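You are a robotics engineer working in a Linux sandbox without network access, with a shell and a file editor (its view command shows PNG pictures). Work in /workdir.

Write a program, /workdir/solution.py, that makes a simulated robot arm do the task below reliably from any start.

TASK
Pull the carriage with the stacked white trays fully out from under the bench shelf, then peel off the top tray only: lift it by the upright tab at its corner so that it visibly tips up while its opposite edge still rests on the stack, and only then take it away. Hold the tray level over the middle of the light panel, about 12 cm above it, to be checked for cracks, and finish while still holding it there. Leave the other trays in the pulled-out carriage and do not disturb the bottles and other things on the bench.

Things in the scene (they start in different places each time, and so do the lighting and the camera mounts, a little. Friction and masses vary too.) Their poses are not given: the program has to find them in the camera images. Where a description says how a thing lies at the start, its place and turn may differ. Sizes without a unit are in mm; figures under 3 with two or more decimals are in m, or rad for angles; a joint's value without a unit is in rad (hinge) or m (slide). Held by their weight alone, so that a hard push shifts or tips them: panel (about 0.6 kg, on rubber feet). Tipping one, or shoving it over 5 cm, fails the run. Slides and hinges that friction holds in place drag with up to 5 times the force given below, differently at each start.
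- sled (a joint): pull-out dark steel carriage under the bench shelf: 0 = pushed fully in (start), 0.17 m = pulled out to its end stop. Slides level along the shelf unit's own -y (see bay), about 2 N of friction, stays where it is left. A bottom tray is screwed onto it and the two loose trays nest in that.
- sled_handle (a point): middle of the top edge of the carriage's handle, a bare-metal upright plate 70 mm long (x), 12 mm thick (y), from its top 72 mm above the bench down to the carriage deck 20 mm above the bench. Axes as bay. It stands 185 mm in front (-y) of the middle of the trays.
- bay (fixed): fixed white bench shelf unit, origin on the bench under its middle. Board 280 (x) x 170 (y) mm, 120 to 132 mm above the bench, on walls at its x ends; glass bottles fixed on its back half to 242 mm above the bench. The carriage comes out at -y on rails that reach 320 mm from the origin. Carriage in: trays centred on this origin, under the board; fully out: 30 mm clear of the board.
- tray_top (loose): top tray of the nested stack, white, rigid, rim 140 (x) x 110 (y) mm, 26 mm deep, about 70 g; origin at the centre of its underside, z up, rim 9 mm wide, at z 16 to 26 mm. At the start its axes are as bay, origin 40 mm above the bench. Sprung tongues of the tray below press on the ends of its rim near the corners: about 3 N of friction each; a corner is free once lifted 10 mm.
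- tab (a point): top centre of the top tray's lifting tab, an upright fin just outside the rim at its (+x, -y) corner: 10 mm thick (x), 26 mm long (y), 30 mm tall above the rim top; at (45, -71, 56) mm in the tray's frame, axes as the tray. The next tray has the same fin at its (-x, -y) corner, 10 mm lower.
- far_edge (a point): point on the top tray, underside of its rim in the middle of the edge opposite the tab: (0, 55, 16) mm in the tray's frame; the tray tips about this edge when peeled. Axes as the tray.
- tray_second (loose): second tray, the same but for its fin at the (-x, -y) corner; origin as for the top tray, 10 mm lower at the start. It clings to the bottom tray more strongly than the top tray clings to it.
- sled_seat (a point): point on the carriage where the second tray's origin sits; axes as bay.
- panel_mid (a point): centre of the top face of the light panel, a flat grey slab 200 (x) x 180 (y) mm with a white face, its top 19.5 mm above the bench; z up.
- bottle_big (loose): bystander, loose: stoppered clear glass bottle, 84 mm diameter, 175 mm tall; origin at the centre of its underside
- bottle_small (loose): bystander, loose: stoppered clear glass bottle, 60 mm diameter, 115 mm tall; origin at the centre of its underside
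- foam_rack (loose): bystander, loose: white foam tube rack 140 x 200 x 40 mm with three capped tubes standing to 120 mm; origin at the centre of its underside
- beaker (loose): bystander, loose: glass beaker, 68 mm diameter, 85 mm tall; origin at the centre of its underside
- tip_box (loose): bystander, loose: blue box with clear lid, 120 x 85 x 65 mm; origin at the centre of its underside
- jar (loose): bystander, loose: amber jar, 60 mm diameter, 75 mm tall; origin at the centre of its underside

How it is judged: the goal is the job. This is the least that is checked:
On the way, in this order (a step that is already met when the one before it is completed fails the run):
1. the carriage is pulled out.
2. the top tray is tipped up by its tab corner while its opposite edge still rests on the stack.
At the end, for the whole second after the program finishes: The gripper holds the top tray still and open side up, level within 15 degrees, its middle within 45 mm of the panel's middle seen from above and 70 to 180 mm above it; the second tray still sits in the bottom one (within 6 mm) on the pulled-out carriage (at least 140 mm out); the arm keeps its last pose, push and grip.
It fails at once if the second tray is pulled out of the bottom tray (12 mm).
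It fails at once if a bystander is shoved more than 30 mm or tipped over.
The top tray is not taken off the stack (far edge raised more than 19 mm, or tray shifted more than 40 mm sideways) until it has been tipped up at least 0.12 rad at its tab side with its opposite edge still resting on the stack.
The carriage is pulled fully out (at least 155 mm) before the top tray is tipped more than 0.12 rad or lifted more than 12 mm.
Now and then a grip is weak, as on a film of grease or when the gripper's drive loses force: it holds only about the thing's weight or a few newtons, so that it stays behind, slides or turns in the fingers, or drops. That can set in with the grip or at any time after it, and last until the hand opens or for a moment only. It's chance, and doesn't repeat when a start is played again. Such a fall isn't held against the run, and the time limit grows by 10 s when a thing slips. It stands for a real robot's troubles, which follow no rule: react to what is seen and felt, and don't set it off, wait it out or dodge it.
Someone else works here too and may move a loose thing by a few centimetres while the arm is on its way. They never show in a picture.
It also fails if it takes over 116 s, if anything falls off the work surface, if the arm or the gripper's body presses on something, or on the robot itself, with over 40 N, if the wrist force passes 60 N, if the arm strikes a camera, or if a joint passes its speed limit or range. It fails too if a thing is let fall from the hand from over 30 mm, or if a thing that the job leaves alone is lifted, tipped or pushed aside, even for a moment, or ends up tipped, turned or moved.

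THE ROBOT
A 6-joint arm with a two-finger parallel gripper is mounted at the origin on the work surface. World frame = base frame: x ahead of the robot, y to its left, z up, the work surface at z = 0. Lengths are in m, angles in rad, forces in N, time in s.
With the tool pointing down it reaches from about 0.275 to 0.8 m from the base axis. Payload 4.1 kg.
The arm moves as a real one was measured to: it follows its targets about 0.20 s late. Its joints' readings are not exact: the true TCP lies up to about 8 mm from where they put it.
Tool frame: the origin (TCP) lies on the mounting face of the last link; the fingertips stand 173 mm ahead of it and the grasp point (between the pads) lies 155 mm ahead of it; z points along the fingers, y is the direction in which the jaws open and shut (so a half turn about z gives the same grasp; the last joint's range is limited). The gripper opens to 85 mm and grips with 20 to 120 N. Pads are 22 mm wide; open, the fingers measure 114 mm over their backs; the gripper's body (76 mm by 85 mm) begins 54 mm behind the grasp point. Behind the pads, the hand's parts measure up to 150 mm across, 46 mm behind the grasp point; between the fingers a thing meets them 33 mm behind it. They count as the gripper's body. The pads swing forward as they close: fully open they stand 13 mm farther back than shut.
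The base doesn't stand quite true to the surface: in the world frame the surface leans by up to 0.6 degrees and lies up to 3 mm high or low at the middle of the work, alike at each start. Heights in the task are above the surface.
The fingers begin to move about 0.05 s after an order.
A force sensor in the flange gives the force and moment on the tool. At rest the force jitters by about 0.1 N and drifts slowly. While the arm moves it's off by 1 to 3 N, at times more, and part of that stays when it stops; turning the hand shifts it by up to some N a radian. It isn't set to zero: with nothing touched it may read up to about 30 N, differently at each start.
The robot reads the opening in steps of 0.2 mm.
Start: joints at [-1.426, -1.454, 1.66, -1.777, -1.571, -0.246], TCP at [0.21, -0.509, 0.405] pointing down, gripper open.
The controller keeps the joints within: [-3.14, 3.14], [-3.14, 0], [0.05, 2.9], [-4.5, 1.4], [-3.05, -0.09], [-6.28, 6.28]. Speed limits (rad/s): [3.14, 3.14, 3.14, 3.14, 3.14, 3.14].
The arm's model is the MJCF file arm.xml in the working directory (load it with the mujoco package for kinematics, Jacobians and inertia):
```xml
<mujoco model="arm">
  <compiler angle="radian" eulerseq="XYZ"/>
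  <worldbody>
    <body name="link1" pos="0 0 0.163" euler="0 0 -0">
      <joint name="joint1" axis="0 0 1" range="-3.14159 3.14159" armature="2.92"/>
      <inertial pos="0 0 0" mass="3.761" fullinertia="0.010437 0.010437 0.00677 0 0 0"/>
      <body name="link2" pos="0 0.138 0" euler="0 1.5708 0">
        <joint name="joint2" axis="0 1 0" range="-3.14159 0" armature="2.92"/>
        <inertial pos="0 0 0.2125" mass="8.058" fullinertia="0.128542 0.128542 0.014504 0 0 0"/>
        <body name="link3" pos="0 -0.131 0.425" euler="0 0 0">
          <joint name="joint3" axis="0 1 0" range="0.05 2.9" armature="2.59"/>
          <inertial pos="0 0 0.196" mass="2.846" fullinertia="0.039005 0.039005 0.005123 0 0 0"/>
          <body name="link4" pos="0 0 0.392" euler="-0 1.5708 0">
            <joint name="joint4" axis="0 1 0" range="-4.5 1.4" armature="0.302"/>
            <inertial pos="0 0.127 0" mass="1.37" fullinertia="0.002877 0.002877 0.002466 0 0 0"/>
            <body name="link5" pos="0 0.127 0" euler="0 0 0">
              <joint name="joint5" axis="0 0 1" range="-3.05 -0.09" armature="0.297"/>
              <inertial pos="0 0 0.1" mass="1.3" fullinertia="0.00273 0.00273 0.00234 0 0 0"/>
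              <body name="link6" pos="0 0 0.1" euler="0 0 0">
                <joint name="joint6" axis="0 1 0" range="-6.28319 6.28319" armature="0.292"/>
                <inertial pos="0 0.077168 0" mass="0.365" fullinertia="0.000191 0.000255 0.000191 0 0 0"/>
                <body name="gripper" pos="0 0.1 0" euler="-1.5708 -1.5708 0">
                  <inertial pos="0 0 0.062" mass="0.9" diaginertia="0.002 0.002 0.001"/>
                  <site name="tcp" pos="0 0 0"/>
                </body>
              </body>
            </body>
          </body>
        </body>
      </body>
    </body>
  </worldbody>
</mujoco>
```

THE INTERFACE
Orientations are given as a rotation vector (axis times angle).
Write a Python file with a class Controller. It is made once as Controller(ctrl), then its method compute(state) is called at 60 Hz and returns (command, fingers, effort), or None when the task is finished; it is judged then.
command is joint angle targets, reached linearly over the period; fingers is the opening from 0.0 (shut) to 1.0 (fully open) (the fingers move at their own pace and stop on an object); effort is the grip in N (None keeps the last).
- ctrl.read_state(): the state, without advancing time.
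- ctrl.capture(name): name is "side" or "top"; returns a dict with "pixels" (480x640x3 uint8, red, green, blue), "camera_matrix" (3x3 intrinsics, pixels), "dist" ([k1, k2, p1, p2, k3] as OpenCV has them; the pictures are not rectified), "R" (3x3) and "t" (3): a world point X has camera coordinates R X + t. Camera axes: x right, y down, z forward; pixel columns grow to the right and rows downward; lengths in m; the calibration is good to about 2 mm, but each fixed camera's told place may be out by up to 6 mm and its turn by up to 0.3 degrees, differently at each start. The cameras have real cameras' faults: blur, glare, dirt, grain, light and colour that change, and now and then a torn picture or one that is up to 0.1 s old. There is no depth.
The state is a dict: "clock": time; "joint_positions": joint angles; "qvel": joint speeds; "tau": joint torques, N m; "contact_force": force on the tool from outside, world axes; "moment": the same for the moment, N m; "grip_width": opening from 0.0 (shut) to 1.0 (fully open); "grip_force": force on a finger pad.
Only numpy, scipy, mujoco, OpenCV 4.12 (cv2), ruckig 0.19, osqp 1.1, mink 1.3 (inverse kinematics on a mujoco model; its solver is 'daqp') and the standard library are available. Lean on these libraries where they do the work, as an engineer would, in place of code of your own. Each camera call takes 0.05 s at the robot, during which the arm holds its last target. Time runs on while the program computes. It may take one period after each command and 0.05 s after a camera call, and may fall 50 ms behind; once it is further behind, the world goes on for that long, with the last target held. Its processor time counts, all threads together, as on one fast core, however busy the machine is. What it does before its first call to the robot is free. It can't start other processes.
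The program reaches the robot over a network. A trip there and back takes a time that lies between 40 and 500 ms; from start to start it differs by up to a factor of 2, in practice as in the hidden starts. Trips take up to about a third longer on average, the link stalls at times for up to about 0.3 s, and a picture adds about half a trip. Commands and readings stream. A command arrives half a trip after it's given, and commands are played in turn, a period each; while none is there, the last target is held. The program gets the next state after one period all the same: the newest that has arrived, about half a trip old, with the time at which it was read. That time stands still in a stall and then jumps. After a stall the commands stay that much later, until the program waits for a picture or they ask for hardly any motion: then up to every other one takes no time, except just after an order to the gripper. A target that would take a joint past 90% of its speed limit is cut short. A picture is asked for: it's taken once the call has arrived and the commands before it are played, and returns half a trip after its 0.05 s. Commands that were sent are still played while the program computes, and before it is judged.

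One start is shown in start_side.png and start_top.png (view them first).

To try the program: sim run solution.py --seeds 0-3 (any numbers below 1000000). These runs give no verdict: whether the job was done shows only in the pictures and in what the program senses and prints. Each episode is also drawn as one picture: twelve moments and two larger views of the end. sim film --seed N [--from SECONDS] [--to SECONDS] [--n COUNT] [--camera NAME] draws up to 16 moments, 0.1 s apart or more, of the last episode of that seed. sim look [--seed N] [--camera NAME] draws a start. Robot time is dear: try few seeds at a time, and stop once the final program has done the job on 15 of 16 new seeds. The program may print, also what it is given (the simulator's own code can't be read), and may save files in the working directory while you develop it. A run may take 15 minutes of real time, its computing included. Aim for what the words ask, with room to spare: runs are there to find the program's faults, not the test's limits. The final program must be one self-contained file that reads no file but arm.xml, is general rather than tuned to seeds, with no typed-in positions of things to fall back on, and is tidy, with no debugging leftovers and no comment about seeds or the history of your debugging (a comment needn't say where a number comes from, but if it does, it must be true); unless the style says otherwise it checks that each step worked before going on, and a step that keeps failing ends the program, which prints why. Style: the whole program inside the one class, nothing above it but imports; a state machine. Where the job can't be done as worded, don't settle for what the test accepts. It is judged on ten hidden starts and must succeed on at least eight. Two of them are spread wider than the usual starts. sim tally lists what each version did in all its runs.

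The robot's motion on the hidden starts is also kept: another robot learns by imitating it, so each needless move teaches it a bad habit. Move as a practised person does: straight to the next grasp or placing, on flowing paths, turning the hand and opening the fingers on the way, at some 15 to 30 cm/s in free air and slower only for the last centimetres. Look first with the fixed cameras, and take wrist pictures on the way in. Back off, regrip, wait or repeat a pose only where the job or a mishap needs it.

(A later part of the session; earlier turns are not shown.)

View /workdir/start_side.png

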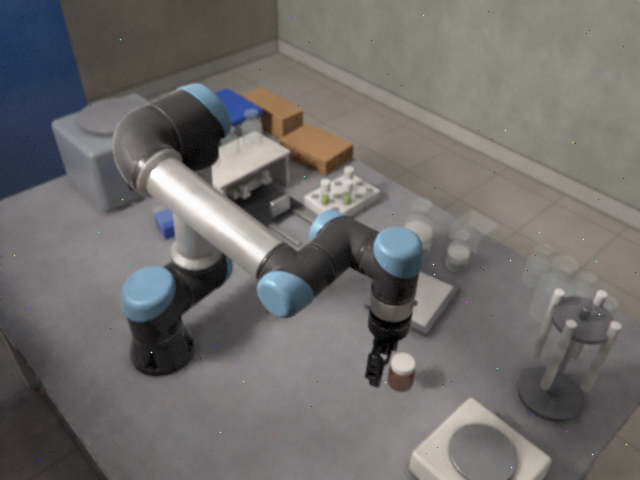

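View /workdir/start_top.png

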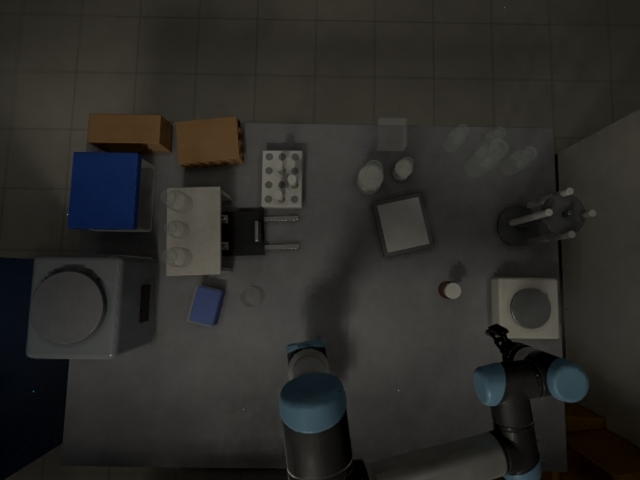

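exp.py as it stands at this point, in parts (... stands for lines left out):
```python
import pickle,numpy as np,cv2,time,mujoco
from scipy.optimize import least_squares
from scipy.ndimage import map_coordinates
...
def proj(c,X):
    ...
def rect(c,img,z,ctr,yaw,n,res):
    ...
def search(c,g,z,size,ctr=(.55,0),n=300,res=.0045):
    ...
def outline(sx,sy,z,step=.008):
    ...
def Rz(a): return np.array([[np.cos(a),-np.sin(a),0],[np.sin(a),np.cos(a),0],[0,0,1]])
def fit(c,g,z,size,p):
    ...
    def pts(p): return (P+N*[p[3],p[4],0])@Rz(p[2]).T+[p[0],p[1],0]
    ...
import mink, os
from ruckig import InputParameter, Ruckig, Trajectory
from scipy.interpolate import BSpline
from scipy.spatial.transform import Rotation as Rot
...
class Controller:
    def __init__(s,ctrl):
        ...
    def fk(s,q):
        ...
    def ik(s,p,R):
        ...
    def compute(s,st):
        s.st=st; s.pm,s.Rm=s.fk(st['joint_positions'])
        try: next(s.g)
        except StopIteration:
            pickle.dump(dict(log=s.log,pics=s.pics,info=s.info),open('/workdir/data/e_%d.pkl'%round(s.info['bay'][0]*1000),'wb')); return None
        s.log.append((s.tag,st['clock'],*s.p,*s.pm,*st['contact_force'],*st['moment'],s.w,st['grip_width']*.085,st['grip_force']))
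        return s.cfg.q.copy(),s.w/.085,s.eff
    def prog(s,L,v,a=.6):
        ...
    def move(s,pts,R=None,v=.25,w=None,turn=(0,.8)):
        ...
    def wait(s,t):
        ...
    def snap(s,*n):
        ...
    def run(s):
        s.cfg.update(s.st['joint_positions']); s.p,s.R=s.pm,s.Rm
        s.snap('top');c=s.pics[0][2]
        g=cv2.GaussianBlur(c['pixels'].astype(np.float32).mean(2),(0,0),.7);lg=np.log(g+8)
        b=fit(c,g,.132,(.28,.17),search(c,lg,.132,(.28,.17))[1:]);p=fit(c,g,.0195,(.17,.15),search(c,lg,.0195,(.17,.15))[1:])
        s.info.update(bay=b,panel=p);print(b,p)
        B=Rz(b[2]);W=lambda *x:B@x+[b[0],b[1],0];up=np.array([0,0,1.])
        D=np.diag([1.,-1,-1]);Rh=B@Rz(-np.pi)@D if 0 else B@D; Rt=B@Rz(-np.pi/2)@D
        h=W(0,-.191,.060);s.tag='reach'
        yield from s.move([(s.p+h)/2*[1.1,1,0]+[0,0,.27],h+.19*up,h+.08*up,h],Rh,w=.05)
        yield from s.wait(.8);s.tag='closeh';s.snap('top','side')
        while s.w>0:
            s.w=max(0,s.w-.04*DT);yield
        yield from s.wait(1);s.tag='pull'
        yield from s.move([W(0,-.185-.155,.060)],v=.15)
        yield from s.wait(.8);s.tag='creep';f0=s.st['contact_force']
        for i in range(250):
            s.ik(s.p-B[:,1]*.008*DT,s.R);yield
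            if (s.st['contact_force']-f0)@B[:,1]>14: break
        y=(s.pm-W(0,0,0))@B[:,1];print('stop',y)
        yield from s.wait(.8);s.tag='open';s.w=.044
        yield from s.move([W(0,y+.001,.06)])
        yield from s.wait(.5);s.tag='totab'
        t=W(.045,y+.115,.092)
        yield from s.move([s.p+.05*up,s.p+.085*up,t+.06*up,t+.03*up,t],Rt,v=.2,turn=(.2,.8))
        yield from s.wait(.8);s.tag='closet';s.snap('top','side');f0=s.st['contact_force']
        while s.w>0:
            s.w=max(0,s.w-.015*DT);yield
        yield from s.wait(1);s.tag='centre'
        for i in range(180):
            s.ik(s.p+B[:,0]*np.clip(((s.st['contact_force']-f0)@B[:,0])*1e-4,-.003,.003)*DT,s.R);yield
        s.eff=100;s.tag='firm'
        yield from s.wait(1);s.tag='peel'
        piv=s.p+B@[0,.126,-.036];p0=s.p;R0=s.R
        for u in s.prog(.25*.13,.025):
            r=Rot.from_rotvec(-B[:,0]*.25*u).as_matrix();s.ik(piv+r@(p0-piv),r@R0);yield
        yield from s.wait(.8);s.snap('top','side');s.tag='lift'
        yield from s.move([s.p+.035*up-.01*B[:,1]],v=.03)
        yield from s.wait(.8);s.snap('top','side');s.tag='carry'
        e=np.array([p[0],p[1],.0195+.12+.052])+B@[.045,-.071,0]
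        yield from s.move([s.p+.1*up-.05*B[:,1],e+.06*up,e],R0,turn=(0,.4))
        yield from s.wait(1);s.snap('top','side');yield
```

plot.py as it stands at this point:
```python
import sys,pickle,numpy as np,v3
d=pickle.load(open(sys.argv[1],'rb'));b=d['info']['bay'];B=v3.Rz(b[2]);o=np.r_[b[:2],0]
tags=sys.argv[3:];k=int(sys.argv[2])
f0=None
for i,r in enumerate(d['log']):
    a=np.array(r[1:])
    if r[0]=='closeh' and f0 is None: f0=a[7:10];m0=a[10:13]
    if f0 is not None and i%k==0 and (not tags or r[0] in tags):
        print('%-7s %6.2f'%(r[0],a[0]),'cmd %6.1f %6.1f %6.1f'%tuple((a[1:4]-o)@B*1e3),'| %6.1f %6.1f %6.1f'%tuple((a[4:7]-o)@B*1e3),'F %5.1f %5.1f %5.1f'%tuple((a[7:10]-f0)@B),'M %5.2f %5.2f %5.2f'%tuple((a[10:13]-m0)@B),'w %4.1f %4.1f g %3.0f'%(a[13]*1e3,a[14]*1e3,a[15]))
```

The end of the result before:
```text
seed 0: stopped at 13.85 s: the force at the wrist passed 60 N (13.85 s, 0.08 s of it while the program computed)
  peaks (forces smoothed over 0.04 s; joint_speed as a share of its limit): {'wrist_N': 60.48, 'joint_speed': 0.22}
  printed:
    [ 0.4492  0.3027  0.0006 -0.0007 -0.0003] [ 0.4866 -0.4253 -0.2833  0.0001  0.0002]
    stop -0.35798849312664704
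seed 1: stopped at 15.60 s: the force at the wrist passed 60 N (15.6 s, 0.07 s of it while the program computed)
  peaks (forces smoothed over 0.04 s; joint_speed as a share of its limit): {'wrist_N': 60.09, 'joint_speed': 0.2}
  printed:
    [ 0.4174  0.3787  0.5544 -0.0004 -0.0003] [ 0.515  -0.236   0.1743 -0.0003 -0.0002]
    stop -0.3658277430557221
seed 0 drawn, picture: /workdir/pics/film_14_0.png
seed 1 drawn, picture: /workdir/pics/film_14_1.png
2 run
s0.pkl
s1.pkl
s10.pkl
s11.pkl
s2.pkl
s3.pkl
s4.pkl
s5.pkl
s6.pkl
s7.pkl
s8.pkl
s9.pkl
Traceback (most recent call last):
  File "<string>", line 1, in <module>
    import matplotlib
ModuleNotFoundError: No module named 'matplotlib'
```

```bash
cd /workdir; python - <<'E'
s=open('exp.py').read()
s=s.replace("s.p-B[:,1]*.008*DT","s.p-B[:,1]*.002*DT").replace("range(250)","range(900)").replace("-.185-.155","-.185-.164")
s=s.replace("        return s.cfg.q.copy()","""        if len(s.log)%6==0 and 'bay' in s.info:
            with open('/workdir/data/l_%d.pkl'%round(s.info['bay'][0]*1000),'ab') as f: pickle.dump(s.log[-6:],f)
        return s.cfg.q.copy()""")
s=s.replace("s.info.update(bay=b,panel=p);","s.info.update(bay=b,panel=p);pickle.dump(s.info,open('/workdir/data/l_%d.pkl'%round(b[0]*1000),'wb'));")
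s=s.replace(">14: break",">7: break").replace("s.w=.044\n","s.w=.044;y+=.0005\n")
open('exp.py','w').write(s)
s=open('plot.py').read()
s=s.replace("d=pickle.load(open(sys.argv[1],'rb'));","""f=open(sys.argv[1],'rb');d=dict(info=pickle.load(f),log=[])
try:
    while 1: d['log']+=pickle.load(f)
except EOFError: pass
""")
open('plot.py','w').write(s)
E
sim run exp.py --seeds 0; python plot.py data/l_449.pkl 6
```

```text
seed 0: ran (42.06 s, 0.07 s of it while the program computed)
  peaks (forces smoothed over 0.04 s; joint_speed as a share of its limit): {'wrist_N': 31.22, 'joint_speed': 0.87}
  printed:
    [ 0.4492  0.3027  0.0006 -0.0007 -0.0003] [ 0.4866 -0.4253 -0.2833  0.0001  0.0002]
    stop -0.35781701016977296
seed 0 drawn, picture: /workdir/pics/film_15_0.png
1 run
closeh    6.01 cmd    0.0 -191.0   60.0 |   -0.0 -191.0   60.0 F  -0.1  -0.1   0.0 M  0.00 -0.00  0.00 w 48.7 50.0 g   0
closeh    6.12 cmd    0.0 -191.0   60.0 |   -0.0 -191.0   60.0 F   0.0  -0.1  -0.0 M -0.00  0.00  0.00 w 44.7 50.0 g   0
closeh    6.22 cmd    0.0 -191.0   60.0 |    0.0 -191.0   60.0 F  -0.0  -0.1   0.0 M -0.00  0.00  0.00 w 40.7 50.0 g   0
closeh    6.28 cmd    0.0 -191.0   60.0 |   -0.0 -191.0   60.0 F  -0.2  -0.1  -0.1 M  0.00 -0.00  0.00 w 36.7 50.0 g   0
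closeh    6.42 cmd    0.0 -191.0   60.0 |   -0.0 -191.0   60.0 F   0.1  -0.0  -0.1 M  0.00 -0.00 -0.00 w 32.7 49.5 g   0
closeh    6.53 cmd    0.0 -191.0   60.0 |   -0.0 -191.0   60.0 F   0.0  -0.1  -0.1 M  0.00 -0.01  0.01 w 28.7 45.3 g   0
closeh    6.62 cmd    0.0 -191.0   60.0 |   -0.0 -191.0   60.0 F   0.0   0.1   0.0 M -0.00 -0.01  0.01 w 24.7 41.7 g   0
closeh    6.72 cmd    0.0 -191.0   60.0 |   -0.0 -191.0   60.0 F  -0.1  -0.2  -0.0 M  0.01 -0.01  0.00 w 20.7 37.6 g   0
closeh    6.83 cmd    0.0 -191.0   60.0 |   -0.0 -191.0   60.0 F   0.1   0.0   0.1 M  0.00 -0.01  0.01 w 16.7 33.3 g   0
closeh    6.92 cmd    0.0 -191.0   60.0 |   -0.0 -191.0   60.0 F  -0.0   0.1  -0.1 M  0.00 -0.01  0.01 w 12.7 29.2 g   0
closeh    6.97 cmd    0.0 -191.0   60.0 |   -0.0 -191.0   60.0 F   0.0   0.0  -0.0 M  0.01  0.00  0.00 w  8.7 27.3 g   0
closeh    7.11 cmd    0.0 -191.0   60.0 |    0.0 -190.9   60.0 F  -0.9   6.5   2.1 M  1.36  0.17  0.01 w  4.7 21.9 g   2
closeh    7.22 cmd    0.0 -191.0   60.0 |    0.1 -190.7   60.1 F  -0.6   6.2   2.9 M  1.32  0.15  0.01 w  0.7 17.2 g   2
closeh    7.33 cmd    0.0 -191.0   60.0 |    0.1 -190.7   60.2 F   0.2   6.0   2.4 M  1.30  0.06  0.00 w  0.0 13.3 g   2
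closeh    7.42 cmd    0.0 -191.0   60.0 |    0.1 -190.8   60.2 F  -0.8   3.0   3.4 M  0.56  0.26  0.11 w  0.0 11.7 g  22
closeh    7.50 cmd    0.0 -191.0   60.0 |    0.1 -190.8   60.2 F  -0.6   2.7   3.7 M  0.56  0.26  0.11 w  0.0 11.7 g  22
closeh    7.60 cmd    0.0 -191.0   60.0 |    0.1 -190.8   60.2 F  -0.7   2.8   3.7 M  0.55  0.26  0.10 w  0.0 11.7 g  22
closeh    7.67 cmd    0.0 -191.0   60.0 |    0.1 -190.8   60.2 F  -0.7   2.9   3.6 M  0.56  0.25  0.10 w  0.0 11.7 g  22
closeh    7.81 cmd    0.0 -191.0   60.0 |    0.1 -190.8   60.2 F  -0.6   2.8   3.5 M  0.56  0.25  0.10 w  0.0 11.7 g  22
closeh    7.92 cmd    0.0 -191.0   60.0 |    0.1 -190.8   60.2 F  -0.7   2.9   3.7 M  0.56  0.26  0.11 w  0.0 11.7 g  22
closeh    8.02 cmd    0.0 -191.0   60.0 |    0.1 -190.8   60.2 F  -0.6   2.8   3.7 M  0.56  0.25  0.11 w  0.0 11.7 g  22
closeh    8.12 cmd    0.0 -191.0   60.0 |    0.1 -190.8   60.1 F  -0.7   2.9   3.6 M  0.56  0.25  0.12 w  0.0 11.7 g  22
closeh    8.22 cmd    0.0 -191.0   60.0 |    0.1 -190.8   60.2 F  -0.6   2.8   3.7 M  0.56  0.25  0.11 w  0.0 11.7 g  22
pull      8.32 cmd   -0.0 -191.3   60.0 |    0.1 -190.8   60.2 F  -0.6   3.1   3.6 M  0.56  0.25  0.11 w  0.0 11.7 g  22
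pull      8.43 cmd   -0.0 -194.1   60.0 |    0.1 -190.8   60.2 F  -0.5   2.9   3.5 M  0.55  0.25  0.11 w  0.0 11.7 g  22
pull      8.53 cmd   -0.0 -202.1   60.0 |    0.1 -190.8   60.2 F  -0.8   2.9   3.6 M  0.55  0.25  0.10 w  0.0 11.7 g  22
pull      8.62 cmd    0.0 -214.9   60.0 |    0.1 -190.8   60.2 F  -0.6   2.8   3.6 M  0.56  0.26  0.11 w  0.0 11.7 g  22
pull      8.71 cmd   -0.0 -229.7   60.0 |    0.1 -190.9   60.2 F  -0.3   3.2   3.5 M  0.64  0.20  0.11 w  0.0 11.7 g  22
pull      8.80 cmd    0.0 -244.8   60.0 |    0.1 -191.4   60.2 F   0.0   3.6   3.2 M  0.66  0.16  0.10 w  0.0 11.7 g  22
pull      8.92 cmd    0.0 -259.8   60.0 |    0.1 -194.1   60.2 F  -0.5   4.6   3.7 M  0.81  0.15  0.08 w  0.0 11.7 g  22
pull      9.03 cmd   -0.0 -274.8   60.0 |    0.1 -200.8   60.2 F  -1.7   3.4   4.9 M  0.67  0.40  0.10 w  0.0 11.7 g  22
pull      9.11 cmd    0.0 -289.7   60.0 |    0.2 -207.7   60.2 F  -2.1   4.7   5.0 M  0.82  0.49  0.08 w  0.0 11.7 g  22
pull      9.18 cmd   -0.0 -304.7   60.0 |    0.1 -215.9   60.2 F  -3.0   4.5   6.8 M  0.79  0.85  0.07 w  0.0 11.7 g  22
pull      9.32 cmd   -0.0 -319.7   60.0 |    0.2 -234.9   60.2 F  -4.7   5.0   9.1 M  0.71  1.39  0.09 w  0.0 11.7 g  22
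pull      9.40 cmd    0.0 -333.7   60.0 |    0.3 -245.8   60.3 F  -6.7   4.2  11.1 M  0.65  1.56  0.09 w  0.0 11.7 g  23
pull      9.51 cmd    0.0 -343.7   60.0 |    0.3 -261.9   60.3 F  -6.5   4.6  11.8 M  0.61  1.71  0.09 w  0.0 11.7 g  23
pull      9.62 cmd   -0.0 -348.1   60.0 |    0.3 -278.0   60.4 F  -5.9   4.3  14.0 M  0.58  1.92  0.09 w  0.0 11.7 g  23
pull      9.72 cmd   -0.0 -349.0   60.0 |    0.4 -294.3   60.4 F  -7.8   4.3  14.5 M  0.55  2.13  0.08 w  0.0 11.7 g  24
pull      9.82 cmd   -0.0 -349.0   60.0 |    0.3 -309.3   60.4 F  -7.8   4.5  16.5 M  0.51  2.32  0.09 w  0.0 11.7 g  24
pull      9.92 cmd   -0.0 -349.0   60.0 |    0.4 -322.4   60.5 F  -8.6   4.2  17.2 M  0.41  2.38  0.09 w  0.0 11.7 g  24
pull     10.00 cmd   -0.0 -349.0   60.0 |    0.3 -332.7   60.5 F  -8.4   3.7  16.3 M  0.28  2.29  0.10 w  0.0 11.7 g  24
pull     10.12 cmd   -0.0 -349.0   60.0 |    0.3 -342.4   60.6 F  -5.8   3.4  15.8 M  0.21  1.91  0.10 w  0.0 11.7 g  24
pull     10.22 cmd   -0.0 -349.0   60.0 |    0.3 -346.7   60.6 F  -5.9   3.3  15.1 M  0.20  1.67  0.09 w  0.0 11.7 g  24
pull     10.32 cmd   -0.0 -349.0   60.0 |    0.3 -348.2   60.6 F  -5.0   3.3  15.2 M  0.24  1.56  0.07 w  0.0 11.7 g  24
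pull     10.43 cmd   -0.0 -349.0   60.0 |    0.3 -348.8   60.6 F  -4.7   3.4  15.0 M  0.26  1.52  0.07 w  0.0 11.7 g  24
pull     10.52 cmd   -0.0 -349.0   60.0 |    0.3 -349.0   60.6 F  -4.9   3.7  14.7 M  0.26  1.52  0.06 w  0.0 11.7 g  24
creep    10.61 cmd   -0.0 -349.1   60.0 |    0.3 -349.0   60.6 F  -4.9   3.5  14.7 M  0.26  1.50  0.07 w  0.0 11.7 g  24
creep    10.72 cmd   -0.0 -349.3   60.0 |    0.3 -349.1   60.6 F  -5.0   3.4  14.7 M  0.27  1.50  0.07 w  0.0 11.7 g  24
creep    10.82 cmd   -0.0 -349.5   60.0 |    0.3 -349.1   60.6 F  -4.9   3.7  14.7 M  0.27  1.50  0.06 w  0.0 11.7 g  24
creep    10.92 cmd   -0.0 -349.7   60.0 |    0.3 -349.1   60.6 F  -4.8   3.6  14.8 M  0.27  1.50  0.06 w  0.0 11.7 g  24
creep    10.99 cmd   -0.0 -349.9   60.0 |    0.3 -349.1   60.6 F  -4.9   3.8  14.7 M  0.27  1.51  0.06 w  0.0 11.7 g  24
creep    11.05 cmd   -0.0 -350.1   60.0 |    0.3 -349.1   60.6 F  -4.8   3.7  14.8 M  0.28  1.50  0.06 w  0.0 11.7 g  24
creep    11.17 cmd   -0.0 -350.3   60.0 |    0.3 -349.3   60.6 F  -5.2   3.6  14.7 M  0.26  1.51  0.07 w  0.0 11.7 g  24
creep    11.30 cmd   -0.0 -350.5   60.0 |    0.3 -349.5   60.6 F  -5.2   3.5  14.8 M  0.26  1.53  0.07 w  0.0 11.7 g  24
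creep    11.41 cmd   -0.0 -350.7   60.0 |    0.3 -349.7   60.6 F  -5.1   3.3  14.6 M  0.27  1.52  0.07 w  0.0 11.7 g  24
creep    11.51 cmd   -0.0 -350.9   60.0 |    0.3 -350.0   60.6 F  -5.2   3.6  14.4 M  0.26  1.53  0.07 w  0.0 11.7 g  24
creep    11.61 cmd   -0.0 -351.1   60.0 |    0.3 -350.2   60.6 F  -5.3   3.6  14.7 M  0.27  1.53  0.07 w  0.0 11.7 g  24
creep    11.72 cmd   -0.0 -351.3   60.0 |    0.3 -350.4   60.6 F  -5.1   3.6  14.8 M  0.26  1.53  0.07 w  0.0 11.7 g  24
creep    11.82 cmd   -0.0 -351.5   60.0 |    0.3 -350.6   60.6 F  -4.9   3.7  14.9 M  0.26  1.53  0.07 w  0.0 11.7 g  24
creep    11.93 cmd   -0.0 -351.7   60.0 |    0.3 -350.8   60.6 F  -5.0   3.6  14.8 M  0.26  1.53  0.06 w  0.0 11.7 g  24
creep    12.00 cmd   -0.0 -351.9   60.0 |    0.3 -350.9   60.6 F  -4.8   3.6  14.6 M  0.27  1.53  0.07 w  0.0 11.7 g  24
creep    12.12 cmd   -0.0 -352.1   60.0 |    0.3 -351.2   60.6 F  -4.7   3.5  14.7 M  0.26  1.53  0.06 w  0.0 11.7 g  24
creep    12.22 cmd   -0.0 -352.3   60.0 |    0.3 -351.4   60.6 F  -5.1   3.9  14.7 M  0.27  1.54  0.06 w  0.0 11.7 g  24
creep    12.32 cmd   -0.0 -352.5   60.0 |    0.3 -351.6   60.6 F  -5.1   4.0  14.7 M  0.27  1.55  0.07 w  0.0 11.7 g  24
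creep    12.38 cmd   -0.0 -352.7   60.0 |    0.2 -351.7   60.6 F  -5.2   4.0  14.9 M  0.27  1.56  0.07 w  0.0 11.7 g  24
creep    12.53 cmd   -0.0 -352.9   60.0 |    0.3 -352.0   60.6 F  -5.0   3.9  14.8 M  0.27  1.55  0.07 w  0.0 11.7 g  24
creep    12.62 cmd   -0.0 -353.1   60.0 |    0.3 -352.2   60.6 F  -4.9   3.9  14.9 M  0.27  1.55  0.07 w  0.0 11.7 g  24
creep    12.68 cmd   -0.0 -353.3   60.0 |    0.3 -352.3   60.6 F  -5.0   3.8  14.8 M  0.27  1.55  0.07 w  0.0 11.7 g  24
creep    12.82 cmd   -0.0 -353.5   60.0 |    0.3 -352.6   60.6 F  -4.8   4.0  14.7 M  0.27  1.55  0.06 w  0.0 11.7 g  24
creep    12.92 cmd   -0.0 -353.7   60.0 |    0.3 -352.8   60.6 F  -5.0   3.7  15.0 M  0.27  1.56  0.07 w  0.0 11.7 g  24
creep    12.98 cmd   -0.0 -353.9   60.0 |    0.3 -353.0   60.6 F  -4.9   3.7  15.2 M  0.26  1.55  0.06 w  0.0 11.7 g  24
creep    13.11 cmd   -0.0 -354.1   60.0 |    0.3 -353.2   60.6 F  -4.7   3.9  15.0 M  0.27  1.56  0.06 w  0.0 11.7 g  24
creep    13.21 cmd   -0.0 -354.3   60.0 |    0.3 -353.3   60.6 F  -4.8   3.7  15.2 M  0.26  1.56  0.06 w  0.0 11.7 g  24
creep    13.32 cmd   -0.0 -354.5   60.0 |    0.2 -353.6   60.6 F  -4.9   3.3  15.1 M  0.26  1.57  0.07 w  0.0 11.7 g  24
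creep    13.42 cmd   -0.0 -354.7   60.0 |    0.3 -353.8   60.6 F  -5.3   3.7  15.2 M  0.27  1.59  0.06 w  0.0 11.7 g  24
creep    13.48 cmd   -0.0 -354.9   60.0 |    0.3 -353.9   60.6 F  -5.5   3.8  15.2 M  0.26  1.59  0.06 w  0.0 11.7 g  24
creep    13.62 cmd   -0.0 -355.1   60.0 |    0.3 -354.2   60.6 F  -5.4   3.5  15.1 M  0.26  1.59  0.07 w  0.0 11.7 g  24
creep    13.72 cmd   -0.0 -355.3   60.0 |    0.3 -354.4   60.6 F  -5.5   3.4  15.2 M  0.26  1.60  0.07 w  0.0 11.7 g  24
creep    13.82 cmd   -0.0 -355.5   60.0 |    0.3 -354.6   60.6 F  -5.3   3.6  15.3 M  0.26  1.59  0.07 w  0.0 11.7 g  24
creep    13.88 cmd   -0.0 -355.7   60.0 |    0.3 -354.8   60.6 F  -5.2   3.6  15.1 M  0.27  1.59  0.07 w  0.0 11.7 g  24
creep    14.02 cmd   -0.0 -355.9   60.0 |    0.3 -355.0   60.6 F  -5.5   3.8  15.5 M  0.27  1.60  0.07 w  0.0 11.7 g  24
creep    14.11 cmd   -0.0 -356.1   60.0 |    0.3 -355.2   60.6 F  -5.5   3.9  15.5 M  0.27  1.60  0.07 w  0.0 11.7 g  24
creep    14.22 cmd   -0.0 -356.3   60.0 |    0.3 -355.4   60.6 F  -5.6   3.7  15.5 M  0.27  1.61  0.07 w  0.0 11.7 g  24
creep    14.30 cmd   -0.0 -356.5   60.0 |    0.3 -355.6   60.6 F  -5.5   3.9  15.5 M  0.27  1.62  0.08 w  0.0 11.7 g  24
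creep    14.43 cmd   -0.0 -356.7   60.0 |    0.3 -355.8   60.6 F  -5.5   3.6  15.4 M  0.26  1.62  0.07 w  0.0 11.7 g  24
creep    14.51 cmd   -0.0 -356.9   60.0 |    0.3 -356.0   60.6 F  -5.5   3.8  15.7 M  0.26  1.62  0.07 w  0.0 11.7 g  24
creep    14.62 cmd   -0.0 -357.1   60.0 |    0.3 -356.2   60.6 F  -5.6   3.3  15.3 M  0.26  1.63  0.07 w  0.0 11.7 g  24
creep    14.72 cmd   -0.0 -357.3   60.0 |    0.3 -356.4   60.6 F  -5.6   3.5  15.4 M  0.27  1.63  0.08 w  0.0 11.7 g  24
creep    14.81 cmd   -0.0 -357.5   60.0 |    0.3 -356.6   60.6 F  -5.3   3.7  15.5 M  0.26  1.63  0.08 w  0.0 11.7 g  24
creep    14.88 cmd   -0.0 -357.7   60.0 |    0.3 -356.8   60.6 F  -5.6   3.4  15.2 M  0.25  1.62  0.07 w  0.0 11.7 g  24
creep    15.02 cmd   -0.0 -357.9   60.0 |    0.3 -357.0   60.6 F  -5.7   3.5  15.3 M  0.26  1.63  0.07 w  0.0 11.7 g  24
creep    15.12 cmd   -0.0 -358.1   60.0 |    0.2 -357.2   60.6 F  -5.6   3.5  15.4 M  0.26  1.64  0.07 w  0.0 11.7 g  24
creep    15.20 cmd   -0.0 -358.3   60.0 |    0.3 -357.4   60.6 F  -5.8   3.3  15.6 M  0.26  1.64  0.07 w  0.0 11.7 g  24
creep    15.32 cmd   -0.0 -358.5   60.0 |    0.3 -357.6   60.6 F  -5.7   3.4  15.5 M  0.25  1.65  0.07 w  0.0 11.7 g  24
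creep    15.41 cmd   -0.0 -358.7   60.0 |    0.3 -357.7   60.6 F  -5.9   5.3  16.7 M  0.75  1.73  0.06 w  0.0 11.7 g  25
creep    15.46 cmd   -0.0 -358.9   60.0 |    0.3 -357.7   60.6 F  -6.0   6.5  17.2 M  0.99  1.76  0.05 w  0.0 11.7 g  25
creep    15.61 cmd   -0.0 -359.1   60.0 |    0.3 -357.8   60.6 F  -6.6   9.2  18.3 M  1.72  1.86  0.02 w  0.0 11.7 g  26
creep    15.70 cmd   -0.0 -359.2   60.0 |    0.2 -357.8   60.6 F  -6.6  11.2  19.3 M  2.17  1.92  0.01 w  0.0 11.7 g  27
creep    15.82 cmd   -0.0 -359.2   60.0 |    0.3 -357.9   60.6 F  -6.9  13.6  20.2 M  2.76  2.02 -0.01 w  0.0 11.7 g  28
creep    15.93 cmd   -0.0 -359.2   60.0 |    0.3 -357.9   60.6 F  -7.1  15.7  21.0 M  3.24  2.08 -0.02 w  0.0 11.7 g  28
creep    16.01 cmd   -0.0 -359.2   60.0 |    0.3 -358.0   60.6 F  -7.3  16.9  21.8 M  3.52  2.12 -0.03 w  0.0 11.7 g  29
creep    16.10 cmd   -0.0 -359.2   60.0 |    0.3 -358.0   60.6 F  -7.2  18.3  22.6 M  3.87  2.17 -0.04 w  0.0 11.7 g  30
creep    16.18 cmd   -0.0 -359.2   60.0 |    0.3 -358.0   60.5 F  -7.7  18.9  22.7 M  4.06  2.20 -0.05 w  0.0 11.7 g  30
creep    16.27 cmd   -0.0 -359.2   60.0 |    0.3 -358.0   60.6 F  -7.6  19.2  23.0 M  4.15  2.21 -0.05 w  0.0 11.7 g  30
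creep    16.40 cmd   -0.0 -359.2   60.0 |    0.3 -358.0   60.6 F  -7.8  19.5  22.9 M  4.20  2.21 -0.06 w  0.0 11.7 g  30
open     16.49 cmd   -0.0 -359.2   60.0 |    0.3 -358.0   60.5 F  -7.6  19.5  23.0 M  4.22  2.21 -0.05 w 44.0 11.7 g  30
open     16.58 cmd    0.0 -357.9   60.0 |    0.2 -358.0   60.5 F  -7.6  19.7  23.1 M  4.22  2.21 -0.06 w 44.0 11.7 g  30
open     16.71 cmd    0.0 -356.5   60.0 |    0.3 -358.0   60.6 F  -7.5  19.7  23.1 M  4.22  2.21 -0.06 w 44.0 11.7 g  30
open     16.82 cmd    0.0 -356.3   60.0 |    0.3 -358.0   60.6 F  -7.6  19.6  23.0 M  4.22  2.21 -0.06 w 44.0 11.7 g  30
open     16.93 cmd    0.0 -356.3   60.0 |    0.1 -359.0   60.2 F   0.7  -0.3  -0.1 M -0.03 -0.01  0.00 w 44.0 23.7 g   0
open     16.98 cmd    0.0 -356.3   60.0 |    0.0 -358.9   60.1 F   0.7  -0.2   0.2 M -0.04 -0.02 -0.00 w 44.0 32.3 g   0
open     17.07 cmd    0.0 -356.3   60.0 |   -0.0 -358.1   60.0 F   0.6   0.1   0.4 M -0.02 -0.02 -0.01 w 44.0 43.6 g   0
open     17.23 cmd    0.0 -356.3   60.0 |    0.0 -356.8   60.0 F   0.4  -0.3  -0.0 M -0.01 -0.01 -0.00 w 44.0 44.0 g   0
totab    17.29 cmd    0.0 -356.3   60.0 |    0.0 -356.6   60.0 F   0.3  -0.5  -0.1 M -0.02 -0.02 -0.00 w 44.0 44.0 g   0
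totab    17.42 cmd    0.0 -356.3   61.2 |    0.0 -356.4   60.0 F   0.3  -0.5  -0.3 M -0.03 -0.02  0.00 w 44.0 44.0 g   0
totab    17.52 cmd    0.0 -356.3   66.3 |    0.0 -356.4   60.0 F   0.2  -0.6  -0.1 M -0.04 -0.02 -0.00 w 44.0 44.0 g   0
totab    17.62 cmd    0.0 -356.3   77.3 |    0.0 -356.3   60.0 F   0.3  -0.7  -0.3 M -0.04 -0.01 -0.00 w 44.0 44.0 g   0
totab    17.69 cmd    0.1 -355.9   93.8 |    0.0 -356.3   60.0 F   0.3  -0.6  -0.4 M -0.04 -0.01 -0.01 w 44.0 44.0 g   0
totab    17.82 cmd    0.9 -354.0  113.2 |   -0.0 -356.3   60.1 F   0.4  -0.7  -0.3 M -0.04 -0.01 -0.00 w 44.0 44.0 g   0
totab    17.90 cmd    4.0 -346.1  130.9 |   -0.0 -356.3   60.5 F   0.4  -0.2  -0.8 M -0.03 -0.02  0.00 w 44.0 44.0 g   0
totab    18.02 cmd   10.4 -330.0  140.6 |   -0.1 -356.3   64.3 F   0.6  -0.3  -0.8 M -0.02 -0.03  0.00 w 44.0 44.0 g   0
< truncated lines 129-186 >
...4.81 cmd   45.0 -242.3   92.0 |   45.1 -242.3   92.1 F  13.3   3.2   1.3 M  0.46 -0.47  0.18 w  0.0  9.6 g  20
centre   24.93 cmd   45.0 -242.3   92.0 |   45.1 -242.3   92.1 F  13.4   3.3   1.3 M  0.46 -0.47  0.19 w  0.0  9.6 g  20
centre   25.02 cmd   45.0 -242.3   92.0 |   45.1 -242.3   92.1 F  13.4   3.4   1.4 M  0.46 -0.48  0.18 w  0.0  9.6 g  20
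centre   25.13 cmd   45.0 -242.3   92.0 |   45.1 -242.3   92.1 F  13.5   3.3   1.2 M  0.46 -0.47  0.19 w  0.0  9.6 g  20
centre   25.22 cmd   45.0 -242.3   92.0 |   45.1 -242.3   92.1 F  13.6   3.1   1.4 M  0.46 -0.47  0.20 w  0.0  9.6 g  20
centre   25.32 cmd   45.0 -242.3   92.0 |   45.1 -242.3   92.1 F  13.6   3.2   1.2 M  0.46 -0.49  0.19 w  0.0  9.6 g  20
centre   25.39 cmd   45.0 -242.3   92.0 |   45.1 -242.3   92.1 F  13.6   3.1   1.1 M  0.45 -0.51  0.19 w  0.0  9.6 g  19
centre   25.54 cmd   45.0 -242.3   92.0 |   45.1 -242.3   92.1 F  13.7   3.2   1.2 M  0.46 -0.53  0.19 w  0.0  9.6 g  19
centre   25.64 cmd   45.0 -242.3   92.0 |   45.1 -242.3   92.1 F  13.7   3.3   0.9 M  0.45 -0.54  0.19 w  0.0  9.6 g  19
centre   25.73 cmd   45.0 -242.3   92.0 |   45.1 -242.3   92.1 F  13.8   3.1   1.3 M  0.46 -0.56  0.19 w  0.0  9.6 g  19
centre   25.78 cmd   45.0 -242.3   92.0 |   45.1 -242.3   92.1 F  14.0   3.3   1.1 M  0.45 -0.56  0.18 w  0.0  9.6 g  19
centre   25.78 cmd   45.0 -242.3   92.0 |   45.1 -242.3   92.1 F  14.0   3.3   1.1 M  0.45 -0.56  0.18 w  0.0  9.6 g  19
centre   25.97 cmd   45.0 -242.3   92.0 |   45.1 -242.3   92.1 F  13.8   3.1   1.1 M  0.45 -0.59  0.19 w  0.0  9.6 g  19
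centre   26.10 cmd   45.0 -242.3   92.0 |   45.1 -242.3   92.1 F  13.9   3.1   1.2 M  0.45 -0.59  0.19 w  0.0  9.6 g  19
centre   26.23 cmd   45.0 -242.3   92.0 |   45.1 -242.3   92.1 F  14.0   3.0   1.0 M  0.45 -0.60  0.19 w  0.0  9.6 g  19
centre   26.33 cmd   45.0 -242.3   92.0 |   45.1 -242.3   92.1 F  14.1   3.1   1.0 M  0.45 -0.60  0.19 w  0.0  9.6 g  19
centre   26.43 cmd   45.0 -242.3   92.0 |   45.1 -242.3   92.1 F  14.0   3.2   0.9 M  0.44 -0.61  0.18 w  0.0  9.6 g  19
centre   26.54 cmd   45.0 -242.3   92.0 |   45.1 -242.3   92.1 F  14.1   3.2   1.1 M  0.45 -0.60  0.19 w  0.0  9.6 g  19
centre   26.61 cmd   45.0 -242.3   92.0 |   45.1 -242.3   92.1 F  14.1   2.9   1.0 M  0.45 -0.61  0.19 w  0.0  9.6 g  19
centre   26.67 cmd   45.0 -242.3   92.0 |   45.1 -242.3   92.1 F  14.1   3.1   0.9 M  0.45 -0.60  0.18 w  0.0  9.6 g  19
centre   26.84 cmd   45.0 -242.3   92.0 |   45.1 -242.3   92.1 F  13.9   3.1   1.1 M  0.45 -0.60  0.19 w  0.0  9.6 g  19
centre   26.92 cmd   45.0 -242.3   92.0 |   45.1 -242.3   92.1 F  14.0   3.1   0.9 M  0.46 -0.61  0.18 w  0.0  9.6 g  19
centre   26.92 cmd   45.0 -242.3   92.0 |   45.1 -242.3   92.1 F  14.0   3.1   0.9 M  0.46 -0.61  0.18 w  0.0  9.6 g  19
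centre   27.12 cmd   45.0 -242.3   92.0 |   45.1 -242.3   92.1 F  13.9   3.0   0.9 M  0.45 -0.60  0.19 w  0.0  9.6 g  19
centre   27.22 cmd   45.0 -242.3   92.0 |   45.1 -242.3   92.1 F  13.9   3.1   0.9 M  0.45 -0.60  0.19 w  0.0  9.6 g  19
centre   27.32 cmd   45.0 -242.3   92.0 |   45.1 -242.3   92.1 F  14.2   3.2   1.1 M  0.45 -0.60  0.19 w  0.0  9.6 g  19
centre   27.44 cmd   45.0 -242.3   92.0 |   45.1 -242.3   92.1 F  13.8   3.2   1.0 M  0.45 -0.60  0.19 w  0.0  9.6 g  19
centre   27.54 cmd   45.0 -242.3   92.0 |   45.1 -242.3   92.1 F  14.1   3.0   0.9 M  0.45 -0.60  0.19 w  0.0  9.6 g  19
centre   27.64 cmd   45.0 -242.3   92.0 |   45.1 -242.3   92.1 F  13.9   3.0   0.8 M  0.45 -0.60  0.19 w  0.0  9.6 g  19
firm     27.74 cmd   45.0 -242.3   92.0 |   45.1 -242.3   92.1 F  14.0   3.0   0.8 M  0.46 -0.60  0.19 w  0.0  9.6 g  19
firm     27.84 cmd   45.0 -242.3   92.0 |   45.1 -242.3   92.1 F  13.9   3.0   0.9 M  0.45 -0.60  0.18 w  0.0  9.6 g  19
firm     27.93 cmd   45.0 -242.3   92.0 |   45.1 -242.3   92.1 F  13.8   3.0   1.1 M  0.45 -0.60  0.19 w  0.0  9.6 g  19
firm     28.01 cmd   45.0 -242.3   92.0 |   45.1 -242.3   92.1 F  13.9   2.8   0.9 M  0.45 -0.60  0.18 w  0.0  9.6 g  19
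firm     28.14 cmd   45.0 -242.3   92.0 |   45.2 -242.3   92.3 F  13.4   2.9   3.3 M  0.46 -0.42  0.22 w  0.0  7.9 g  99
firm     28.19 cmd   45.0 -242.3   92.0 |   45.2 -242.4   92.3 F  13.3   2.8   3.5 M  0.46 -0.42  0.22 w  0.0  7.9 g  99
firm     28.33 cmd   45.0 -242.3   92.0 |   45.2 -242.3   92.2 F  13.5   2.9   3.3 M  0.46 -0.42  0.22 w  0.0  7.9 g  99
firm     28.42 cmd   45.0 -242.3   92.0 |   45.2 -242.4   92.3 F  13.3   3.0   3.6 M  0.46 -0.43  0.22 w  0.0  7.9 g  99
firm     28.42 cmd   45.0 -242.3   92.0 |   45.2 -242.4   92.3 F  13.3   3.0   3.6 M  0.46 -0.43  0.22 w  0.0  7.9 g  99
firm     28.42 cmd   45.0 -242.3   92.0 |   45.2 -242.4   92.3 F  13.3   3.0   3.6 M  0.46 -0.43  0.22 w  0.0  7.9 g  99
peel     28.73 cmd   45.0 -242.3   92.0 |   45.2 -242.3   92.3 F  13.5   3.0   3.3 M  0.46 -0.43  0.22 w  0.0  7.9 g  99
peel     28.82 cmd   45.0 -242.1   92.8 |   45.2 -242.4   92.3 F  13.2   2.9   3.4 M  0.47 -0.43  0.22 w  0.0  7.9 g  99
peel     28.94 cmd   45.0 -241.4   95.0 |   45.2 -242.3   92.3 F  13.6   2.9   3.5 M  0.46 -0.43  0.22 w  0.0  7.9 g  99
peel     29.00 cmd   45.0 -240.6   97.4 |   45.2 -242.4   92.3 F  13.7   2.9   3.4 M  0.47 -0.43  0.21 w  0.0  7.9 g  99
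peel     29.10 cmd   45.0 -239.8   99.8 |   45.2 -242.3   92.3 F  13.3   2.9   3.4 M  0.46 -0.43  0.22 w  0.0  7.9 g  99
peel     29.24 cmd   45.0 -239.0  102.2 |   45.1 -242.3   92.4 F  14.4   2.4  -0.7 M  0.48 -0.68  0.19 w  0.0  7.9 g  98
peel     29.33 cmd   45.0 -238.0  104.5 |   45.0 -242.0   93.3 F  14.3   2.6  -0.3 M  0.56 -0.62  0.17 w  0.0  7.9 g  98
peel     29.44 cmd   45.0 -237.1  106.9 |   45.0 -241.4   95.3 F  14.0   2.6  -1.2 M  0.61 -0.59  0.18 w  0.0  7.9 g  98
peel     29.52 cmd   45.0 -236.1  109.2 |   45.0 -240.7   97.1 F  13.4   3.3  -1.9 M  0.66 -0.57  0.17 w  0.0  7.9 g  98
peel     29.64 cmd   45.0 -235.0  111.5 |   45.0 -239.9   99.6 F  14.0   2.5  -2.7 M  0.69 -0.56  0.18 w  0.0  7.9 g  98
peel     29.73 cmd   45.0 -234.0  113.7 |   45.0 -239.3  101.2 F  14.1   3.0  -2.2 M  0.82 -0.59  0.18 w  0.0  7.9 g  98
peel     29.83 cmd   45.0 -232.8  116.0 |   45.0 -238.4  103.4 F  13.8   3.2  -1.9 M  0.87 -0.53  0.18 w  0.0  7.9 g  98
peel     29.91 cmd   45.0 -231.6  118.2 |   45.0 -237.8  105.1 F  13.2   3.0  -1.1 M  0.88 -0.28  0.22 w  0.0  7.9 g  98
peel     30.00 cmd   45.0 -230.4  120.4 |   45.0 -236.9  107.2 F  13.3   2.7  -1.2 M  0.91 -0.31  0.24 w  0.0  7.9 g  98
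peel     30.14 cmd   45.0 -229.6  121.9 |   45.0 -235.4  110.5 F  13.5   2.6   0.0 M  1.00 -0.35  0.26 w  0.0  7.9 g  98
peel     30.15 cmd   45.0 -229.5  122.1 |   45.0 -235.4  110.7 F  13.2   2.6  -0.4 M  1.01 -0.34  0.26 w  0.0  7.9 g  98
peel     30.33 cmd   45.0 -229.5  122.1 |   45.0 -233.4  114.9 F  13.6   2.3  -1.1 M  1.11 -0.34  0.26 w  0.0  7.9 g  98
peel     30.43 cmd   45.0 -229.5  122.1 |   45.0 -232.2  117.0 F  13.9   1.7  -1.3 M  1.15 -0.33  0.26 w  0.0  7.9 g  98
peel     30.53 cmd   45.0 -229.5  122.1 |   45.0 -231.3  118.6 F  13.5   1.9  -0.9 M  1.15 -0.30  0.26 w  0.0  7.9 g  98
peel     30.60 cmd   45.0 -229.5  122.1 |   45.0 -230.9  119.4 F  13.8   2.3  -1.2 M  1.25 -0.33  0.27 w  0.0  7.9 g  98
peel     30.73 cmd   45.0 -229.5  122.1 |   45.0 -230.0  121.1 F  13.0   2.8  -1.0 M  1.24 -0.30  0.27 w  0.0  7.9 g  98
peel     30.78 cmd   45.0 -229.5  122.1 |   45.0 -229.8  121.5 F  13.4   2.9  -1.1 M  1.24 -0.31  0.27 w  0.0  7.9 g  98
peel     30.93 cmd   45.0 -229.5  122.1 |   45.0 -229.5  122.0 F  13.3   2.4  -0.9 M  1.28 -0.32  0.26 w  0.0  7.9 g  98
lift     32.16 cmd   45.0 -229.5  122.1 |   45.0 -229.4  122.1 F  13.5   2.6  -1.0 M  1.33 -0.34  0.27 w  0.0  7.9 g  98
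lift     32.26 cmd   45.0 -229.8  123.2 |   45.0 -229.4  122.1 F  13.5   2.5  -1.2 M  1.33 -0.33  0.27 w  0.0  7.9 g  98
lift     32.34 cmd   45.0 -230.6  125.9 |   45.0 -229.4  122.1 F  13.6   2.4  -1.2 M  1.32 -0.33  0.27 w  0.0  7.9 g  98
lift     32.45 cmd   45.0 -231.4  128.8 |   45.0 -229.4  122.1 F  13.6   2.4  -1.4 M  1.32 -0.33  0.27 w  0.0  7.9 g  98
lift     32.56 cmd   45.0 -232.2  131.7 |   45.0 -229.4  122.2 F  13.6   2.7  -1.3 M  1.37 -0.33  0.26 w  0.0  7.9 g  98
lift     32.66 cmd   45.0 -233.1  134.6 |   45.0 -229.5  122.5 F  13.8   2.9  -2.6 M  1.46 -0.34  0.20 w  0.0  7.9 g  98
lift     32.76 cmd   45.0 -233.9  137.4 |   44.9 -229.8  123.4 F  13.6   3.0  -3.6 M  1.31 -0.35  0.19 w  0.0  7.9 g  98
lift     32.85 cmd   45.0 -234.7  140.3 |   44.9 -230.4  125.3 F  12.9   2.7  -4.5 M  1.22 -0.34  0.20 w  0.0  7.9 g  98
lift     32.95 cmd   45.0 -235.5  143.2 |   44.9 -231.1  127.8 F  13.5   2.5  -4.9 M  1.16 -0.35  0.20 w  0.0  7.9 g  98
lift     33.06 cmd   45.0 -236.4  146.1 |   44.9 -232.0  130.8 F  13.1   2.5  -3.1 M  1.08 -0.21  0.23 w  0.0  7.9 g  98
lift     33.12 cmd   45.0 -237.2  149.0 |   44.9 -232.6  132.8 F  13.6   3.0  -3.3 M  1.10 -0.27  0.23 w  0.0  7.9 g  98
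lift     33.25 cmd   45.0 -238.0  151.9 |   44.9 -233.6  136.4 F  14.2   2.6  -3.4 M  1.09 -0.27  0.23 w  0.0  7.9 g  98
lift     33.36 cmd   45.0 -238.8  154.7 |   44.9 -234.5  139.5 F  14.5   2.4  -3.1 M  1.10 -0.29  0.24 w  0.0  7.9 g  98
lift     33.46 cmd   45.0 -239.4  156.8 |   45.0 -235.3  142.4 F  13.8   2.9  -3.6 M  1.11 -0.27  0.24 w  0.0  7.9 g  98
lift     33.56 cmd   45.0 -239.5  157.1 |   44.9 -236.1  145.2 F  13.8   2.2  -3.6 M  1.10 -0.26  0.24 w  0.0  7.9 g  98
lift     33.65 cmd   45.0 -239.5  157.1 |   44.9 -236.8  147.7 F  14.1   2.6  -3.6 M  1.11 -0.26  0.24 w  0.0  7.9 g  98
lift     33.76 cmd   45.0 -239.5  157.1 |   44.9 -237.7  150.6 F  13.8   2.7  -3.9 M  1.11 -0.27  0.24 w  0.0  7.9 g  98
lift     33.85 cmd   45.0 -239.5  157.1 |   44.9 -238.4  153.2 F  14.0   1.8  -2.8 M  1.08 -0.27  0.23 w  0.0  7.9 g  98
lift     33.96 cmd   45.0 -239.5  157.1 |   45.0 -239.0  155.4 F  13.5   1.9  -2.9 M  1.07 -0.26  0.22 w  0.0  7.9 g  98
lift     34.06 cmd   45.0 -239.5  157.1 |   45.0 -239.3  156.4 F  13.9   2.1  -3.2 M  1.08 -0.27  0.23 w  0.0  7.9 g  98
lift     34.16 cmd   45.0 -239.5  157.1 |   44.9 -239.4  156.8 F  13.6   2.1  -3.0 M  1.09 -0.27  0.24 w  0.0  7.9 g  98
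lift     34.21 cmd   45.0 -239.5  157.1 |   45.0 -239.4  156.9 F  13.5   2.3  -3.3 M  1.09 -0.27  0.24 w  0.0  7.9 g  98
carry    34.36 cmd   45.0 -239.5  157.1 |   44.9 -239.5  157.0 F  13.9   2.3  -3.3 M  1.08 -0.27  0.23 w  0.0  7.9 g  98
carry    35.56 cmd   45.0 -239.9  157.8 |   44.9 -239.5  157.0 F  13.6   2.0  -3.2 M  1.08 -0.26  0.23 w  0.0  7.9 g  98
carry    35.66 cmd   45.0 -242.0  161.5 |   44.9 -239.5  157.0 F  13.7   2.3  -3.3 M  1.09 -0.27  0.23 w  0.0  7.9 g  98
carry    35.74 cmd   45.2 -248.3  169.2 |   44.9 -239.5  157.0 F  13.6   2.0  -3.6 M  1.08 -0.27  0.23 w  0.0  7.9 g  98
carry    35.83 cmd   45.7 -260.5  179.5 |   44.9 -239.5  157.0 F  13.7   2.2  -3.3 M  1.08 -0.27  0.24 w  0.0  7.9 g  98
carry    35.92 cmd   46.6 -279.1  190.3 |   44.9 -239.5  157.1 F  13.6   2.2  -3.4 M  1.10 -0.27  0.23 w  0.0  7.9 g  98
carry    36.05 cmd   47.9 -301.6  199.7 |   44.9 -240.3  158.4 F  14.0   2.5  -3.1 M  1.13 -0.28  0.23 w  0.0  7.9 g  98
carry    36.13 cmd   49.3 -325.4  207.3 |   44.9 -242.3  161.4 F  13.2   2.9  -3.4 M  1.18 -0.27  0.23 w  0.0  7.9 g  98
carry    36.21 cmd   50.8 -349.6  213.4 |   45.1 -246.2  166.0 F  13.4   2.6  -4.2 M  1.20 -0.27  0.23 w  0.0  7.9 g  98
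carry    36.31 cmd   52.4 -374.0  218.4 |   45.6 -255.6  174.4 F  13.2   3.1  -3.6 M  1.21 -0.25  0.22 w  0.0  7.9 g  98
carry    36.42 cmd   54.0 -398.6  222.6 |   46.7 -273.5  185.8 F  12.4   3.9  -3.5 M  1.13 -0.26  0.22 w  0.0  7.9 g  98
carry    36.56 cmd   55.7 -423.3  226.0 |   48.4 -299.7  197.6 F  14.2   2.0  -2.4 M  0.88 -0.28  0.21 w  0.0  7.9 g  98
carry    36.64 cmd   57.3 -448.1  228.7 |   49.3 -315.1  203.2 F  13.7   2.5  -3.1 M  0.88 -0.27  0.20 w  0.0  7.9 g  98
carry    36.73 cmd   59.0 -473.0  230.9 |   50.2 -331.6  208.2 F  13.3   3.8  -3.1 M  0.87 -0.28  0.19 w  0.0  7.9 g  98
carry    36.86 cmd   60.7 -497.9  232.6 |   52.0 -358.6  214.6 F  12.8   2.5  -2.0 M  0.70 -0.31  0.17 w  0.0  7.9 g  98
carry    36.96 cmd   62.4 -522.8  233.8 |   53.6 -382.1  219.1 F  13.9   3.3  -1.3 M  0.58 -0.30  0.15 w  0.0  7.9 g  98
carry    37.02 cmd   64.1 -547.7  234.5 |   54.6 -396.2  221.6 F  15.2   3.3  -1.4 M  0.55 -0.30  0.16 w  0.0  7.9 g  98
carry    37.10 cmd   65.9 -572.6  234.8 |   56.0 -416.6  224.6 F  13.8   2.1  -0.6 M  0.45 -0.30  0.14 w  0.0  7.9 g  98
carry    37.20 cmd   67.6 -597.6  234.6 |   57.7 -441.4  227.6 F  13.9   1.3  -0.9 M  0.38 -0.31  0.13 w  0.0  7.9 g  98
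carry    37.28 cmd   69.4 -622.5  233.9 |   59.0 -462.0  229.7 F  13.9   2.7  -1.9 M  0.41 -0.30  0.13 w  0.0  7.9 g  98
carry    37.44 cmd   71.1 -647.4  232.7 |   61.7 -501.3  232.6 F  13.8   2.6  -1.7 M  0.39 -0.31  0.13 w  0.0  7.9 g  98
carry    37.56 cmd   72.9 -672.3  230.9 |   63.7 -530.4  233.9 F  13.7   2.8  -1.7 M  0.38 -0.30  0.13 w  0.0  7.9 g  98
carry    37.64 cmd   74.7 -697.1  228.4 |   65.1 -551.1  234.4 F  12.8   3.1  -0.9 M  0.39 -0.30  0.13 w  0.0  7.9 g  98
carry    37.73 cmd   76.4 -721.8  225.0 |   66.7 -574.0  234.6 F  14.3   2.8  -0.1 M  0.38 -0.31  0.13 w  0.0  7.9 g  98
carry    37.86 cmd   78.2 -746.2  220.4 |   68.9 -605.2  234.3 F  12.9   2.9  -0.3 M  0.39 -0.31  0.14 w  0.0  7.9 g  98
carry    37.95 cmd   79.8 -768.6  214.4 |   70.5 -628.0  233.6 F  14.6   3.1  -0.1 M  0.40 -0.30  0.14 w  0.0  7.9 g  98
carry    38.03 cmd   81.0 -785.8  207.2 |   71.9 -648.8  232.5 F  12.5   3.9  -0.8 M  0.40 -0.29  0.14 w  0.0  7.9 g  98
carry    38.12 cmd   81.7 -795.8  199.6 |   73.6 -671.6  230.9 F  13.3   2.1   0.1 M  0.36 -0.30  0.13 w  0.0  7.9 g  98
carry    38.25 cmd   82.0 -798.8  193.6 |   75.7 -702.7  227.5 F  12.8   2.4  -0.6 M  0.37 -0.31  0.13 w  0.0  7.9 g  98
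carry    38.32 cmd   82.0 -799.0  191.6 |   76.9 -719.1  225.2 F  14.2   4.2   0.2 M  0.40 -0.32  0.15 w  0.0  7.9 g  98
carry    38.46 cmd   82.0 -799.0  191.5 |   79.2 -752.4  218.2 F  13.8   2.7  -0.1 M  0.32 -0.30  0.14 w  0.0  7.9 g  98
carry    38.56 cmd   82.0 -799.0  191.5 |   80.4 -772.0  211.8 F  13.3   2.4  -0.5 M  0.27 -0.31  0.14 w  0.0  7.9 g  98
carry    38.66 cmd   82.0 -799.0  191.5 |   81.2 -786.0  204.5 F  13.4   2.5  -1.0 M  0.26 -0.31  0.14 w  0.0  7.9 g  98
carry    38.68 cmd   82.0 -799.0  191.5 |   81.3 -788.4  202.8 F  14.6   2.6  -0.9 M  0.26 -0.33  0.15 w  0.0  7.9 g  98
carry    38.84 cmd   82.0 -799.0  191.5 |   81.7 -796.6  194.6 F  13.5   2.5  -1.1 M  0.32 -0.30  0.13 w  0.0  7.9 g  98
carry    38.91 cmd   82.0 -799.0  191.5 |   81.8 -797.8  193.0 F  14.1   2.8  -1.0 M  0.35 -0.32  0.14 w  0.0  7.9 g  98
carry    39.05 cmd   82.0 -799.0  191.5 |   81.9 -798.7  191.8 F  13.9   3.5  -0.5 M  0.38 -0.31  0.14 w  0.0  7.9 g  98
carry    39.15 cmd   82.0 -799.0  191.5 |   81.9 -798.9  191.5 F  13.6   4.1  -0.7 M  0.41 -0.31  0.14 w  0.0  7.9 g  98
carry    39.23 cmd   82.0 -799.0  191.5 |   82.0 -799.0  191.5 F  13.4   3.9  -0.6 M  0.40 -0.29  0.14 w  0.0  7.9 g  98
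carry    39.31 cmd   82.0 -799.0  191.5 |   82.0 -799.0  191.4 F  13.7   3.8  -0.6 M  0.40 -0.30  0.14 w  0.0  7.9 g  98
```

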